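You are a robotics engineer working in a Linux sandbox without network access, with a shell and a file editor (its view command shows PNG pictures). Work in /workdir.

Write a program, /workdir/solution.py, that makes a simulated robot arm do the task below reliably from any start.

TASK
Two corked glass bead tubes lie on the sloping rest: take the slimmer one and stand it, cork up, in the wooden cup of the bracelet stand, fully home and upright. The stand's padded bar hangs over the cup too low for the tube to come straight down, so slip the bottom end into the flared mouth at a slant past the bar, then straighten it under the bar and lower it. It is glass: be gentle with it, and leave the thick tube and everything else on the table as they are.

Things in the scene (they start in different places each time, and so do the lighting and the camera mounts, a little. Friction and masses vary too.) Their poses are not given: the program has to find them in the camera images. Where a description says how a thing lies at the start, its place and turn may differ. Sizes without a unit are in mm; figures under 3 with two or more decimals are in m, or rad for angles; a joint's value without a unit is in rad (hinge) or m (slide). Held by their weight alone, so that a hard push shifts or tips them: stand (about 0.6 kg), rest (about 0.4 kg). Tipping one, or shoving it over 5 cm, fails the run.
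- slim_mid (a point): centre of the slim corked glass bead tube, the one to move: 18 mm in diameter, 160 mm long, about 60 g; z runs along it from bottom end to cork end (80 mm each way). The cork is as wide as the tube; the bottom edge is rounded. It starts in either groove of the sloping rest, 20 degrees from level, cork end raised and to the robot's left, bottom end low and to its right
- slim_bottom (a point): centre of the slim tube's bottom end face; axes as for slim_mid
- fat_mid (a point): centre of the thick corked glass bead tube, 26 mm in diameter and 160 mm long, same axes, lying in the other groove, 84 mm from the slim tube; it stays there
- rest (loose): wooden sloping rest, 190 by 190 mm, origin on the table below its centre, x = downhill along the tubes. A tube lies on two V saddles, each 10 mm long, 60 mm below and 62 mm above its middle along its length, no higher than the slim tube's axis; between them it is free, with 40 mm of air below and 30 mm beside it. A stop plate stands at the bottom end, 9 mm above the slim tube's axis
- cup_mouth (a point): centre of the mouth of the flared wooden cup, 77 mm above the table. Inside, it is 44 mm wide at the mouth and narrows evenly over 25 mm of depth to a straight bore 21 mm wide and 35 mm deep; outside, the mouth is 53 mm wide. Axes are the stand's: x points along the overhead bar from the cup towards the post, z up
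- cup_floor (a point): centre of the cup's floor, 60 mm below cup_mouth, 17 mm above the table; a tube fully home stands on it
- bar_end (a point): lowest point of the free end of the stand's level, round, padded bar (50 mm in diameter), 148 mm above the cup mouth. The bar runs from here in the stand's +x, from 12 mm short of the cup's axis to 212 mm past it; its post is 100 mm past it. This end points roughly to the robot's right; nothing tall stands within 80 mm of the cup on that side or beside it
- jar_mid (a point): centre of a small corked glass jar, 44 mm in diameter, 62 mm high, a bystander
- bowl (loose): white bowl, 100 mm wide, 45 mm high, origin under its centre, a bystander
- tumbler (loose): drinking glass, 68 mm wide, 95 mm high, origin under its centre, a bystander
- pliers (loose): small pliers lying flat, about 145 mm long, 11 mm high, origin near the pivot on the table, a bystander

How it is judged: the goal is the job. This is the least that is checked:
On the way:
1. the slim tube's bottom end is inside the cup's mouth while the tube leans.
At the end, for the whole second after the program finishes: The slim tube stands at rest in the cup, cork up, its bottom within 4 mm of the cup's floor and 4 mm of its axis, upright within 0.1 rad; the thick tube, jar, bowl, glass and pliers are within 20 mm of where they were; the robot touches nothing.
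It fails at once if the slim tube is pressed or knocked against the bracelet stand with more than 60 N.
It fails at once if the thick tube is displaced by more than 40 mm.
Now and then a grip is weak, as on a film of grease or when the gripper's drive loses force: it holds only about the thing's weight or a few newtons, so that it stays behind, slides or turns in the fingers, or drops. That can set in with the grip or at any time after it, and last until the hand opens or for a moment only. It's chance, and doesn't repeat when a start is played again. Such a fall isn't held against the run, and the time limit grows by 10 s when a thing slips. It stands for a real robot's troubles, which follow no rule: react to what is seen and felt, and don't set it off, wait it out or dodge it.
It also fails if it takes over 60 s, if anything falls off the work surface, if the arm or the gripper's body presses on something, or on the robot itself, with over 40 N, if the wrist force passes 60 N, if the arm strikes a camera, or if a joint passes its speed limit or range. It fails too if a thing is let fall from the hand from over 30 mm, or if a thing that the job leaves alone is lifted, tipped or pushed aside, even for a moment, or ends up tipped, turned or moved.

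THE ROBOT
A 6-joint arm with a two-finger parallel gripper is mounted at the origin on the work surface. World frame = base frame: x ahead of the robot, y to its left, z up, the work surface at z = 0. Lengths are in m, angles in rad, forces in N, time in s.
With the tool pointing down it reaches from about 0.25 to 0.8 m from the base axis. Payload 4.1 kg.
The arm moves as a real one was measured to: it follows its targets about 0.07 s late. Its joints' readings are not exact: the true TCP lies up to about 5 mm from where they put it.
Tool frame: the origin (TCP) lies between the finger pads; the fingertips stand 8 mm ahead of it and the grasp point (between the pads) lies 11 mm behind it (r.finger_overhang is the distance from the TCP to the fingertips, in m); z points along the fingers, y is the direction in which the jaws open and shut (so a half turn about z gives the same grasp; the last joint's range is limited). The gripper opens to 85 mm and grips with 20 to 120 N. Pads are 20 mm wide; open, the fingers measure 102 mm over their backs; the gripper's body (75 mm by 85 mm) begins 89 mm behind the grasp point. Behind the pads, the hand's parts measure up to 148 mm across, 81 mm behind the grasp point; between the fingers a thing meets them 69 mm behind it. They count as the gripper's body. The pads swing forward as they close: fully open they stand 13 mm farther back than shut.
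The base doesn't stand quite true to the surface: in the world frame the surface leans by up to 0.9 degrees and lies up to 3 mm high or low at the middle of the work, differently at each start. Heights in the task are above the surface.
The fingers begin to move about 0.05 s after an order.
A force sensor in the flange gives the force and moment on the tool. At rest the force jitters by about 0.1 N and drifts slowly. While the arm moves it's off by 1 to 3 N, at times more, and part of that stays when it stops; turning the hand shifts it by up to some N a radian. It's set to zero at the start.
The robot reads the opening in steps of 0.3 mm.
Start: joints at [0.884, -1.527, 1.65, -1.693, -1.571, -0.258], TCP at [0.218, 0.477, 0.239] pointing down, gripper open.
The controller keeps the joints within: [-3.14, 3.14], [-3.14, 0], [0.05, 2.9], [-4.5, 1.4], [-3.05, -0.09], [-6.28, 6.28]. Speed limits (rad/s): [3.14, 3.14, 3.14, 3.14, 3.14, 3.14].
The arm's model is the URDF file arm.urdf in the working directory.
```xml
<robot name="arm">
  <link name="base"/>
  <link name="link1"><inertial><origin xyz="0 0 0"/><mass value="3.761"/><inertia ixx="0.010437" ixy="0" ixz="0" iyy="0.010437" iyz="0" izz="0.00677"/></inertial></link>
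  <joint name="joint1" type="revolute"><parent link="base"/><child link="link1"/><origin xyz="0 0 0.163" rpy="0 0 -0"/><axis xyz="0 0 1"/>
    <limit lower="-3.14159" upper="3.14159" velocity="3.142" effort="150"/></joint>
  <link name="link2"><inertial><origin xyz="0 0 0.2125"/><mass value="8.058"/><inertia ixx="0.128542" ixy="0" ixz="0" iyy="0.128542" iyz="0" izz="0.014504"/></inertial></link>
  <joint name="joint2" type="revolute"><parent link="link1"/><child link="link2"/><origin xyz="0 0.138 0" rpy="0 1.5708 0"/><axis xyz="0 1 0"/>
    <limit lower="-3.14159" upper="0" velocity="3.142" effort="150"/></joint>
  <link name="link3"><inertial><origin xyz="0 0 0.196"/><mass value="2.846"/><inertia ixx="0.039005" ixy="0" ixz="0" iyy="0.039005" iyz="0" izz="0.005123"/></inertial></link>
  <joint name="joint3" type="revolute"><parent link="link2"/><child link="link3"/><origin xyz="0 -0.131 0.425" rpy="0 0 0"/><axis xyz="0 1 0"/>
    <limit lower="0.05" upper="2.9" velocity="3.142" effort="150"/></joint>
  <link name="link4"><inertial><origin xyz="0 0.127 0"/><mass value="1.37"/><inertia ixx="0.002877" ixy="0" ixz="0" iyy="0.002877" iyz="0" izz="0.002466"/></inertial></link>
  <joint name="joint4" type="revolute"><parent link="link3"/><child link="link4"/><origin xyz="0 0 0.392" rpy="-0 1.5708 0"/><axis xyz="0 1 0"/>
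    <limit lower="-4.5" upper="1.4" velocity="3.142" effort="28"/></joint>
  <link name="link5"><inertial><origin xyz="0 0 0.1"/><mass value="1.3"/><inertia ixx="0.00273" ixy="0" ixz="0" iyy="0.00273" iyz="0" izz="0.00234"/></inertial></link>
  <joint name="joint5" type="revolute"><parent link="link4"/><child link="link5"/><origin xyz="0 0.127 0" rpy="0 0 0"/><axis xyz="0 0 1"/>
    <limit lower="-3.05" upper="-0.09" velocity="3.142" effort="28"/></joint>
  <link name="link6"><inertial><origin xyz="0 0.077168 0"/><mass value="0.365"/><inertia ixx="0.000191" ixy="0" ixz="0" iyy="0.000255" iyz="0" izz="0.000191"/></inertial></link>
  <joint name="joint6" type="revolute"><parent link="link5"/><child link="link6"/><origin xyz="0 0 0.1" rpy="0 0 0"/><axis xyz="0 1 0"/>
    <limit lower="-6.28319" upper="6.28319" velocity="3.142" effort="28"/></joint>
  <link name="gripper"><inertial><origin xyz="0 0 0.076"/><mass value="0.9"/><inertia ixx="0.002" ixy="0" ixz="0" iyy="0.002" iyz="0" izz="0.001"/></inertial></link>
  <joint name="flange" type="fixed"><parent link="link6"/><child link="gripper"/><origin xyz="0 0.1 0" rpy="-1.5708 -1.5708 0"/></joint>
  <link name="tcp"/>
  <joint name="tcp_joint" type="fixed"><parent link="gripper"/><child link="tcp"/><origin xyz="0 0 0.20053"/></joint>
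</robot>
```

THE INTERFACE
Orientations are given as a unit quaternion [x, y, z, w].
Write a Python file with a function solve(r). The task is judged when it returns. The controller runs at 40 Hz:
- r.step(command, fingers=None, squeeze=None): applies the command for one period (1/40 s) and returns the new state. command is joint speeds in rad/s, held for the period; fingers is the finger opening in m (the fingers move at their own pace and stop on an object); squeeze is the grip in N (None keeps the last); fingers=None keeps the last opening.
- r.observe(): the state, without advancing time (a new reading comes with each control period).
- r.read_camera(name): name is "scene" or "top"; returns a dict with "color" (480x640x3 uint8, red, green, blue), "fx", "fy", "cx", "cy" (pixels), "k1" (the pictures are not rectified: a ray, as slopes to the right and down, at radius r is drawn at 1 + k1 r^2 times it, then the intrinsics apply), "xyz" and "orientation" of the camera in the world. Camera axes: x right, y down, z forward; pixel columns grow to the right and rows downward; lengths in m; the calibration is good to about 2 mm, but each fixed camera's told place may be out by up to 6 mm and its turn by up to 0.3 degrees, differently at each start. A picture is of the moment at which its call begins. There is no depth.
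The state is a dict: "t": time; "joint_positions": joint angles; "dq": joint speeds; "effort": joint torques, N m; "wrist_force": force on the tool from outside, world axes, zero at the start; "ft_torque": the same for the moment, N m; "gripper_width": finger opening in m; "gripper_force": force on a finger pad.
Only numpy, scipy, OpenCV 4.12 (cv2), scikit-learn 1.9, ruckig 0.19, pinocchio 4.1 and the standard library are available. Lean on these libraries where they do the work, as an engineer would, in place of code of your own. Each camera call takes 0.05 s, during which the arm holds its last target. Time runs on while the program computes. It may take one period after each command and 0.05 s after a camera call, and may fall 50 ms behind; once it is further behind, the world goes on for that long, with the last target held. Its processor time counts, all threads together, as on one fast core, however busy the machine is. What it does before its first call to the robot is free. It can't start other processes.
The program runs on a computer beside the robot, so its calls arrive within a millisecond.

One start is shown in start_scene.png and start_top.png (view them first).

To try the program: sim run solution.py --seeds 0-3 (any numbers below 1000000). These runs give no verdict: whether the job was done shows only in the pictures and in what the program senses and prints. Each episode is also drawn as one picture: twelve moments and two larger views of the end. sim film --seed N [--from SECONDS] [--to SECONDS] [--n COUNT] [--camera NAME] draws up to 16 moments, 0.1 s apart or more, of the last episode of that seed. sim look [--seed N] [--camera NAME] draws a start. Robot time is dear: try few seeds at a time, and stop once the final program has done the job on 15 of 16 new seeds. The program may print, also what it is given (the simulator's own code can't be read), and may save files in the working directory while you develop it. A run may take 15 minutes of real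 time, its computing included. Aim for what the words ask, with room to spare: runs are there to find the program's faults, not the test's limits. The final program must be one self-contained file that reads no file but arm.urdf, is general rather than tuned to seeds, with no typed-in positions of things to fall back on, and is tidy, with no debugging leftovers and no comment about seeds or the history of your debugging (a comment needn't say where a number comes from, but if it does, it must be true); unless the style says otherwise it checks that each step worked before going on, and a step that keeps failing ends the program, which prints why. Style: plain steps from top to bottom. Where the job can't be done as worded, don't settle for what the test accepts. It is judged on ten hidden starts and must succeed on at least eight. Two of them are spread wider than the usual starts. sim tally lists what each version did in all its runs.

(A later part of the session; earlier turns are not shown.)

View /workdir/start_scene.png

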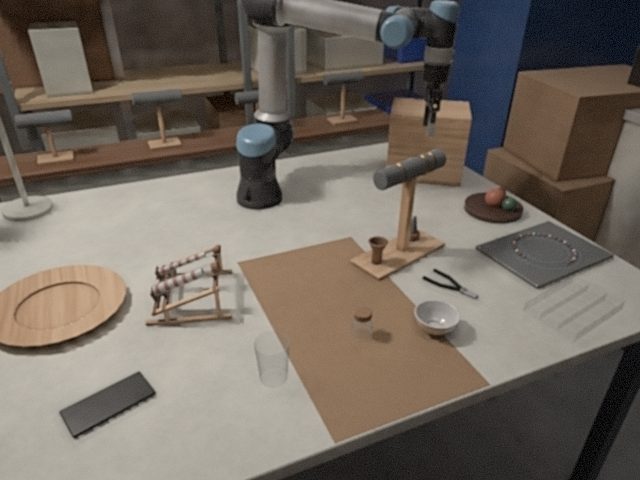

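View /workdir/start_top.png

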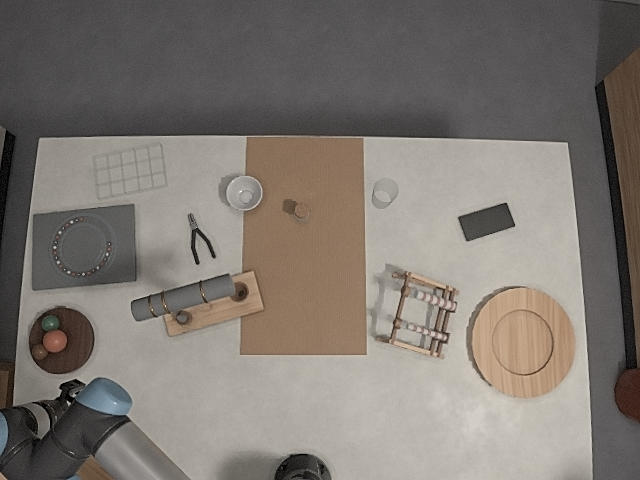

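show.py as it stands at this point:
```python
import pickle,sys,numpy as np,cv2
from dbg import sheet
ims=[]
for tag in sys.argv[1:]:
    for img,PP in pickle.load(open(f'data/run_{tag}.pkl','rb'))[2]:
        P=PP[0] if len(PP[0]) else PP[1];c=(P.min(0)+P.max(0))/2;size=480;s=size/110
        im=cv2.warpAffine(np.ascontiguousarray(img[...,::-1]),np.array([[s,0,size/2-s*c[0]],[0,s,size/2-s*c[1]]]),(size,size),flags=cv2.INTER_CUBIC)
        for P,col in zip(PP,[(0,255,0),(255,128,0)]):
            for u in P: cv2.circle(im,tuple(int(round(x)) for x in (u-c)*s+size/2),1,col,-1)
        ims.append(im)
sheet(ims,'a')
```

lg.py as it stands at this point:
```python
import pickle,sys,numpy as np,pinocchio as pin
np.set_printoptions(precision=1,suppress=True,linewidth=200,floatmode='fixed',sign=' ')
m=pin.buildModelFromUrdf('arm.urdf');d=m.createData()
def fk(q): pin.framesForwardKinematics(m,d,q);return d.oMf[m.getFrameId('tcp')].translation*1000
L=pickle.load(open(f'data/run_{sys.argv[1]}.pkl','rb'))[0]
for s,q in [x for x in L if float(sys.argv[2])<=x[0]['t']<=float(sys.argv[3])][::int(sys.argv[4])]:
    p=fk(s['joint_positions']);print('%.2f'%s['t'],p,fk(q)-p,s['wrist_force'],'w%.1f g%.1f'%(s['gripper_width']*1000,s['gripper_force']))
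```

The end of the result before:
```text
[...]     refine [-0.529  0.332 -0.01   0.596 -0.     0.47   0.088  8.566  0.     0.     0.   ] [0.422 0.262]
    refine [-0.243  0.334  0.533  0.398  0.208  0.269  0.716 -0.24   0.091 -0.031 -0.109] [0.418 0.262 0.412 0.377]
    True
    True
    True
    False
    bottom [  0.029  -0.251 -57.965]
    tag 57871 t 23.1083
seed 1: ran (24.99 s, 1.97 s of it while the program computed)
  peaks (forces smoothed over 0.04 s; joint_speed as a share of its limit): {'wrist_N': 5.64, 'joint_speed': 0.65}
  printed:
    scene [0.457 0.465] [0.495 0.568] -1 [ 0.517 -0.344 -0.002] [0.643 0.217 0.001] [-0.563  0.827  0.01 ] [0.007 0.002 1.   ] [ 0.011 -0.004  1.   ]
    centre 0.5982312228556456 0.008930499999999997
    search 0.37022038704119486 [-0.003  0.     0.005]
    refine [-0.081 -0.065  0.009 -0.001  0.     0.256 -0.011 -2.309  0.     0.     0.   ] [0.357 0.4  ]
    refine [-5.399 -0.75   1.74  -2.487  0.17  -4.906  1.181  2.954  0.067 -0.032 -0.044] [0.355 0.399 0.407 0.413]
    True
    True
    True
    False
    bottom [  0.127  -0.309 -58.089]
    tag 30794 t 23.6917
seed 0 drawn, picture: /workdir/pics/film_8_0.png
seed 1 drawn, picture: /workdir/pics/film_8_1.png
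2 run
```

```bash
cd /workdir; python3 show.py 57871 30794; python3 lg.py 30794 7 24 5
```

View /workdir/pics/film_8_0.png

View /workdir/pics/a.png

```text
7.02 [ 475.6 -342.3   70.3] [-0.0  0.0  0.0] [ 1.6  2.2  0.7] w44.1 g0.0
7.14 [ 475.6 -342.3   70.3] [-0.0 -0.0 -0.0] [ 1.6  2.0  0.6] w44.1 g0.0
7.27 [ 475.6 -342.3   70.3] [-0.0  0.0 -0.0] [ 1.6  2.1  0.6] w43.4 g0.0
7.39 [ 475.6 -342.3   70.3] [-0.0  0.0 -0.0] [ 1.4  2.0  0.5] w40.5 g0.0
7.52 [ 475.6 -342.3   70.3] [-0.0 -0.0 -0.0] [ 1.3  2.1  0.7] w37.5 g0.0
7.64 [ 475.8 -342.3   70.4] [-0.1  0.0 -0.1] [ 2.5  2.0  1.2] w34.5 g0.5
7.77 [ 478.0 -342.5   70.3] [ 3.7 -0.4 -0.0] [ 0.6  1.6  1.2] w35.9 g0.0
7.89 [ 483.9 -343.1   70.4] [ 0.6 -0.0 -0.1] [ 1.8  1.7  0.1] w35.9 g0.0
8.02 [ 484.5 -343.1   70.3] [-0.0 -0.0  0.0] [ 1.1  1.6  0.6] w31.6 g0.0
8.14 [ 484.5 -343.1   70.3] [-0.0 -0.0  0.0] [ 1.2  1.6  0.6] w23.7 g0.0
8.27 [ 484.5 -343.1   70.4] [-0.0  0.0 -0.1] [-0.4  2.8  3.3] w16.4 g25.3
8.39 [ 484.5 -343.1   70.5] [-0.1  0.1 -0.2] [ 0.1  2.3  3.2] w15.5 g39.8
8.52 [ 484.5 -343.1   70.5] [-0.1  0.1 -0.2] [-0.2  2.4  3.4] w15.5 g39.8
8.64 [ 484.4 -343.0   71.0] [ 0.0 -0.0  1.9] [ 0.7  1.5 -0.6] w15.5 g39.4
8.77 [ 484.3 -342.9   77.1] [ 0.2 -0.2  5.7] [ 1.7  2.1 -1.1] w15.5 g39.4
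8.89 [ 484.5 -343.0   88.2] [ 0.0 -0.0  4.5] [ 0.7  1.4 -0.6] w15.5 g39.4
9.02 [ 484.6 -343.1   94.8] [-0.1  0.1  0.5] [ 1.2  1.4 -0.5] w15.5 g39.4
9.14 [ 484.4 -343.0   96.1] [ 0.1 -0.1  3.1] [ 1.2  1.9 -1.1] w15.5 g39.4
9.27 [ 484.2 -342.8  106.7] [ 0.3 -0.3 11.6] [ 1.0  2.4 -2.8] w15.5 g39.4
9.39 [ 484.3 -342.9  133.4] [ 0.2 -0.2 17.2] [ 0.4  1.8 -2.3] w15.5 g39.4
9.52 [ 484.5 -343.1  167.9] [-0.1  0.0 15.8] [ 0.5  2.1 -0.2] w15.5 g39.4
9.64 [ 484.7 -343.2  196.3] [-0.2  0.2  8.5] [ 0.9  1.5  0.4] w15.5 g39.4
9.77 [ 484.7 -343.2  209.1] [-0.2  0.2  0.9] [ 0.8  1.8  1.2] w15.5 g39.4
9.89 [ 484.5 -343.0  210.1] [ 0.1  0.2 -0.1] [ 0.8  1.7 -0.8] w15.5 g39.4
10.02 [ 484.9 -342.0  209.9] [ 0.6  1.2  0.1] [ 0.9  2.0 -0.9] w15.5 g39.4
10.14 [ 486.8 -338.2  209.9] [ 1.6  3.2  0.1] [ 1.8  0.9  0.2] w15.5 g39.4
10.27 [ 490.8 -330.1  209.8] [ 2.8  5.6  0.2] [ 1.8  0.7  0.5] w15.5 g39.4
10.39 [ 497.2 -316.8  209.8] [ 4.1  8.3  0.2] [ 1.2  1.2 -0.4] w15.5 g39.4
10.52 [ 506.4 -298.0  209.8] [  5.4  11.1   0.2] [ 1.3 -0.0 -1.0] w15.5 g39.3
10.64 [ 518.2 -273.7  209.9] [  6.7  13.6   0.1] [ 0.9  0.7 -1.0] w15.5 g39.3
10.77 [ 532.5 -244.3  209.9] [  7.8  15.9   0.1] [-0.7  2.7 -0.6] w15.5 g39.3
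10.89 [ 548.9 -210.7  209.8] [  8.6  17.7   0.2] [ 0.1  2.2 -0.5] w15.5 g39.3
11.02 [ 566.9 -173.8  209.9] [  9.2  18.9   0.1] [-0.3  1.4  0.5] w15.5 g39.3
11.14 [ 585.8 -134.8  209.9] [  9.6  19.6   0.1] [ 0.6  2.1 -0.6] w15.5 g39.3
11.27 [605.2 -95.0 209.9] [  9.6  19.5   0.1] [ 1.1  1.8  0.3] w15.5 g39.3
11.39 [624.2 -55.8 209.9] [  9.2  18.8   0.1] [ 1.0  0.7 -1.5] w15.5 g39.3
11.52 [642.4 -18.4 209.9] [  8.6  17.5   0.1] [ 0.8  0.5 -0.5] w15.5 g39.3
11.64 [ 659.1   15.9  209.9] [  7.7  15.7   0.1] [ 0.2  0.5  0.3] w15.5 g39.3
11.77 [ 673.9   46.2  209.9] [  6.6  13.4   0.1] [ 0.9  1.8  0.8] w15.5 g39.3
11.89 [ 686.3   71.6  209.8] [  5.3  10.7   0.2] [ 0.2  3.1  1.4] w15.5 g39.3
12.02 [ 696.0   91.5  209.8] [ 3.9  7.9  0.2] [ 2.9  0.9 -0.5] w15.5 g39.3
12.14 [ 703.0  105.9  209.7] [ 2.6  5.2  0.3] [ 1.0  2.7 -0.5] w15.5 g39.3
12.27 [ 707.4  115.0  209.7] [ 1.4  2.8  0.3] [ 0.8  2.4 -0.4] w15.5 g39.3
12.39 [ 709.6  119.5  209.8] [ 0.5  1.0  0.2] [ 1.0  1.4 -0.1] w15.5 g39.3
12.52 [ 710.3  120.9  209.8] [ 0.1  0.0  0.2] [ 0.1  1.9  0.9] w15.5 g39.3
12.64 [ 710.3  120.9  209.9] [ 0.0 -0.0  0.1] [ 0.1  1.8  0.7] w15.5 g39.3
12.97 [ 710.3  120.9  209.9] [ 0.0  0.0  0.1] [ 0.1  1.9  0.6] w15.5 g39.3
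13.22 [ 710.3  120.9  209.9] [ 0.0  0.0  0.1] [ 0.5  1.6  1.0] w15.5 g39.3
13.34 [ 710.3  120.9  209.9] [ 0.0  0.0  0.1] [ 1.0  1.3 -0.0] w15.5 g39.3
13.47 [ 710.3  120.9  209.9] [ 0.0  0.0  0.1] [ 0.6  0.8  0.1] w15.5 g39.4
13.59 [ 710.3  120.9  209.9] [ 0.0  0.0  0.1] [ 0.7  0.3 -1.2] w15.5 g39.4
13.72 [ 710.3  120.9  209.9] [ 0.0  0.0  0.1] [ 0.8  0.8 -2.1] w15.5 g39.5
13.84 [ 710.3  120.9  209.9] [ 0.0  0.0  0.1] [ 2.0  0.7 -3.3] w15.5 g39.5
13.97 [ 710.3  120.9  209.9] [ 0.0  0.0  0.1] [ 1.4  1.4 -3.0] w15.5 g39.5
14.09 [ 710.3  120.9  209.9] [ 0.0  0.0  0.1] [ 1.9  0.6 -3.6] w15.5 g39.4
14.22 [ 710.3  120.9  209.9] [ 0.0  0.0  0.1] [ 1.2 -0.4 -4.0] w15.5 g39.4
14.34 [ 710.3  120.9  209.9] [ 0.0  0.0  0.1] [ 0.5 -0.3 -4.2] w15.5 g39.4
14.47 [ 710.3  120.9  209.9] [ 0.0  0.0  0.1] [ 0.7  0.5 -5.3] w15.5 g39.4
14.59 [ 710.3  120.9  209.9] [-0.0  0.1  0.0] [ 1.1  0.1 -5.1] w15.5 g39.4
14.72 [ 709.5  122.3  209.1] [-1.7  2.8 -1.4] [ 1.5 -1.0 -4.2] w15.5 g39.4
14.84 [ 704.6  130.3  204.4] [-4.4  7.1 -3.8] [ 1.7 -0.4 -3.9] w15.5 g39.4
14.97 [ 694.8  146.5  195.3] [-6.2 10.1 -5.5] [ 1.2 -1.4 -4.0] w15.5 g39.4
15.09 [ 682.0  167.4  183.5] [-6.4 10.5 -5.8] [ 1.0 -1.0 -3.8] w15.5 g39.4
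15.22 [ 669.7  187.5  172.2] [-4.8  8.0 -4.5] [ 0.0  0.2 -6.2] w15.5 g39.4
15.34 [ 661.1  201.4  164.3] [-2.2  3.8 -2.2] [ 0.8  0.0 -5.8] w15.5 g39.4
15.47 [ 657.7  207.0  161.2] [-0.1  0.4 -0.2] [ 0.7 -0.2 -5.2] w15.5 g39.4
15.59 [ 657.5  207.4  160.9] [ 0.1 -0.1  0.1] [ 1.0 -0.4 -5.1] w15.5 g39.4
15.92 [ 657.6  207.3  160.9] [ 0.0  0.0  0.1] [ 1.0 -0.2 -5.0] w15.5 g39.4
16.04 [ 658.5  207.6  161.4] [ 2.3  0.6  1.3] [-0.0 -0.6 -5.6] w15.5 g39.4
16.17 [ 663.1  208.9  163.9] [ 1.0  0.3  0.6] [ 1.2  0.8 -4.4] w15.5 g39.4
16.29 [ 664.1  209.2  164.4] [ 0.0 -0.0  0.1] [ 0.7  0.2 -4.7] w15.5 g39.4
16.42 [ 664.1  209.2  164.4] [ 0.0  0.0  0.1] [ 0.7  0.1 -4.9] w15.5 g39.4
16.54 [ 664.1  209.2  164.4] [ 0.0  0.0  0.0] [ 0.5 -0.1 -4.7] w15.5 g39.4
16.67 [ 664.1  209.2  164.1] [-0.0  0.1 -0.5] [ 0.5 -0.2 -4.6] w15.5 g39.4
16.79 [ 663.9  209.4  162.5] [-0.1  0.2 -1.4] [ 0.8 -0.3 -4.7] w15.5 g39.4
16.92 [ 663.6  209.8  158.9] [-0.2  0.3 -2.4] [ 1.4 -0.3 -4.3] w15.5 g39.4
17.04 [ 663.1  210.4  153.5] [-0.3  0.4 -3.0] [ 1.0 -0.1 -4.5] w15.5 g39.5
17.17 [ 662.6  211.2  147.2] [-0.3  0.4 -3.1] [ 1.4  0.5 -4.3] w15.5 g39.5
17.29 [ 662.0  211.9  140.9] [-0.2  0.3 -2.7] [ 1.2 -0.7 -4.8] w15.5 g39.5
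17.42 [ 661.5  212.6  135.9] [-0.1  0.2 -1.8] [ 0.9 -0.2 -4.8] w15.5 g39.5
17.54 [ 661.3  212.9  132.7] [-0.0  0.1 -0.8] [ 0.9  0.3 -4.5] w15.5 g39.5
17.67 [ 661.1  213.1  131.4] [ 0.1 -0.0 -0.1] [ 0.8  0.1 -4.6] w15.5 g39.5
17.79 [ 661.1  213.1  131.2] [-0.0  0.1  0.1] [ 1.1  0.3 -4.6] w15.5 g39.5
17.92 [ 660.9  213.4  131.1] [-0.3  0.5  0.1] [ 1.5  0.1 -4.6] w15.5 g39.5
18.04 [ 660.2  214.5  130.9] [-0.6  1.0  0.1] [ 1.3  0.1 -4.7] w15.5 g39.5
18.17 [ 658.7  216.6  130.6] [-0.9  1.4 -0.0] [ 0.9 -0.5 -4.1] w15.5 g39.5
18.29 [ 656.8  219.4  130.2] [-1.0  1.5 -0.2] [ 1.6 -0.2 -4.4] w15.5 g39.5
18.42 [ 654.7  222.5  129.5] [-0.9  1.4 -0.4] [ 1.1 -0.1 -3.4] w15.5 g39.5
18.54 [ 652.8  225.3  128.8] [-0.7  1.1 -0.4] [ 0.7  0.3 -2.8] w15.5 g39.5
18.67 [ 651.4  227.5  128.1] [-0.4  0.5 -0.3] [ 1.8  0.2 -3.1] w15.5 g39.5
18.79 [ 650.6  228.6  127.7] [-0.1  0.1 -0.2] [ 1.2  0.7 -3.1] w15.5 g39.5
18.92 [ 650.4  228.9  127.5] [ 0.1 -0.1 -0.1] [ 1.4  0.2 -2.9] w15.5 g39.5
19.04 [ 650.4  228.9  127.5] [ 0.0 -0.1 -0.0] [ 1.5  0.1 -3.1] w15.5 g39.5
19.17 [ 650.4  228.9  127.5] [ 0.0 -0.1 -0.0] [ 1.5  0.1 -2.9] w15.5 g39.5
19.29 [ 650.4  228.9  127.4] [ 0.0 -0.1 -0.1] [ 1.6  0.3 -3.1] w15.5 g39.5
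19.42 [ 650.5  228.9  127.0] [ 0.0 -0.1 -0.6] [ 1.6  0.3 -3.1] w15.5 g39.5
19.54 [ 650.4  228.9  125.5] [-0.0 -0.1 -1.3] [ 1.2  0.1 -3.0] w15.5 g39.5
19.67 [ 650.4  228.9  122.6] [-0.0 -0.1 -1.9] [ 0.4  1.0 -2.6] w15.5 g39.5
19.79 [ 650.4  228.9  118.4] [ 0.0 -0.1 -2.4] [ 1.7  0.4 -2.8] w15.5 g39.5
19.92 [ 650.3  228.9  113.5] [ 0.0 -0.1 -2.6] [ 1.1  0.9 -2.4] w15.5 g39.4
20.04 [ 650.2  228.9  108.3] [ 0.0 -0.1 -2.4] [ 0.4  1.4 -2.8] w15.5 g39.4
20.17 [ 650.2  228.9  103.6] [ 0.0 -0.1 -2.0] [ 0.9  1.4 -2.7] w15.5 g39.4
20.29 [ 650.1  228.9   99.9] [ 0.1 -0.1 -1.3] [ 1.1  1.4 -3.3] w15.5 g39.4
20.42 [ 650.1  229.0   97.6] [ 0.1 -0.1 -0.6] [ 1.4  1.4 -3.4] w15.5 g39.3
20.54 [ 650.1  228.9   96.6] [ 0.1 -0.1 -0.1] [ 1.4  1.0 -2.6] w15.5 g39.3
20.67 [ 650.1  228.9   96.3] [ 0.1 -0.1 -0.3] [ 1.3  0.7 -2.6] w15.5 g39.3
20.79 [ 650.1  228.9   95.8] [ 0.0 -0.1 -0.3] [ 0.9  0.9 -2.2] w15.5 g39.3
20.92 [ 650.1  228.9   95.1] [ 0.0 -0.1 -0.3] [ 0.7  0.7 -3.1] w15.5 g39.3
21.04 [ 650.1  228.9   94.5] [ 0.1 -0.1 -0.3] [ 0.8  0.9 -2.6] w15.5 g39.3
21.17 [ 650.1  228.9   93.9] [ 0.1 -0.1 -0.3] [ 1.3  0.9 -3.0] w15.5 g39.3
21.29 [ 650.2  229.0   93.4] [-0.0 -0.2 -0.5] [ 0.6  1.0  0.6] w15.5 g39.5
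21.42 [ 650.3  229.0   93.4] [-0.1 -0.2 -0.5] [-0.3  0.6  3.1] w15.5 g39.6
21.54 [ 650.3  229.0   93.4] [-0.1 -0.2 -0.5] [-0.3  0.6  2.8] w15.5 g39.6
21.67 [ 650.3  229.0   93.3] [-0.1 -0.2 -0.5] [ 0.0  1.1  1.6] w17.1 g12.3
21.79 [ 650.2  228.8   92.9] [-0.0 -0.0 -0.1] [ 1.6  0.2 -2.6] w19.1 g0.0
21.92 [ 650.2  228.8   92.8] [-0.0 -0.0 -0.0] [ 1.4  0.1 -2.3] w21.4 g0.0
22.04 [ 650.2  228.8   92.8] [ 0.0 -0.0  0.0] [ 1.5  0.1 -2.5] w23.4 g0.0
22.17 [ 650.2  228.8   92.8] [ 0.0 -0.0 -0.0] [ 1.5 -0.0 -2.3] w29.3 g0.0
22.29 [ 650.2  228.8   92.8] [-0.0 -0.0 -0.0] [ 1.4 -0.1 -2.3] w37.8 g0.0
22.42 [ 650.2  228.8   92.8] [-0.0  0.0 -0.0] [ 1.2  0.0 -2.3] w46.1 g0.0
22.54 [ 650.1  228.2   92.8] [ 0.0 -2.0  0.0] [ 1.4  0.8 -2.2] w50.0 g0.0
22.67 [ 649.8  220.6   92.8] [ 0.0 -8.1  0.0] [ 1.3  0.2 -2.4] w50.0 g0.0
22.79 [ 649.5  201.1   92.8] [ -0.1 -13.0   0.0] [ 0.7  0.9 -2.9] w50.0 g0.0
22.92 [ 649.1  174.1   92.7] [ -0.3 -13.5   0.0] [ 2.0  0.2 -2.5] w50.0 g0.0
23.04 [ 648.7  148.7   92.7] [-0.3 -9.5 -0.0] [ 1.1 -0.9 -3.3] w50.0 g0.0
23.17 [ 648.5  133.0   92.7] [-0.2 -3.3 -0.0] [ 1.6 -1.3 -2.9] w50.0 g0.0
23.29 [ 648.3  128.7   92.7] [-0.1  0.1  0.0] [ 1.4 -0.3 -2.4] w50.0 g0.0
23.42 [ 648.2  128.8   92.7] [-0.0  0.1 -0.0] [ 1.4 -0.0 -2.5] w50.0 g0.0
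```

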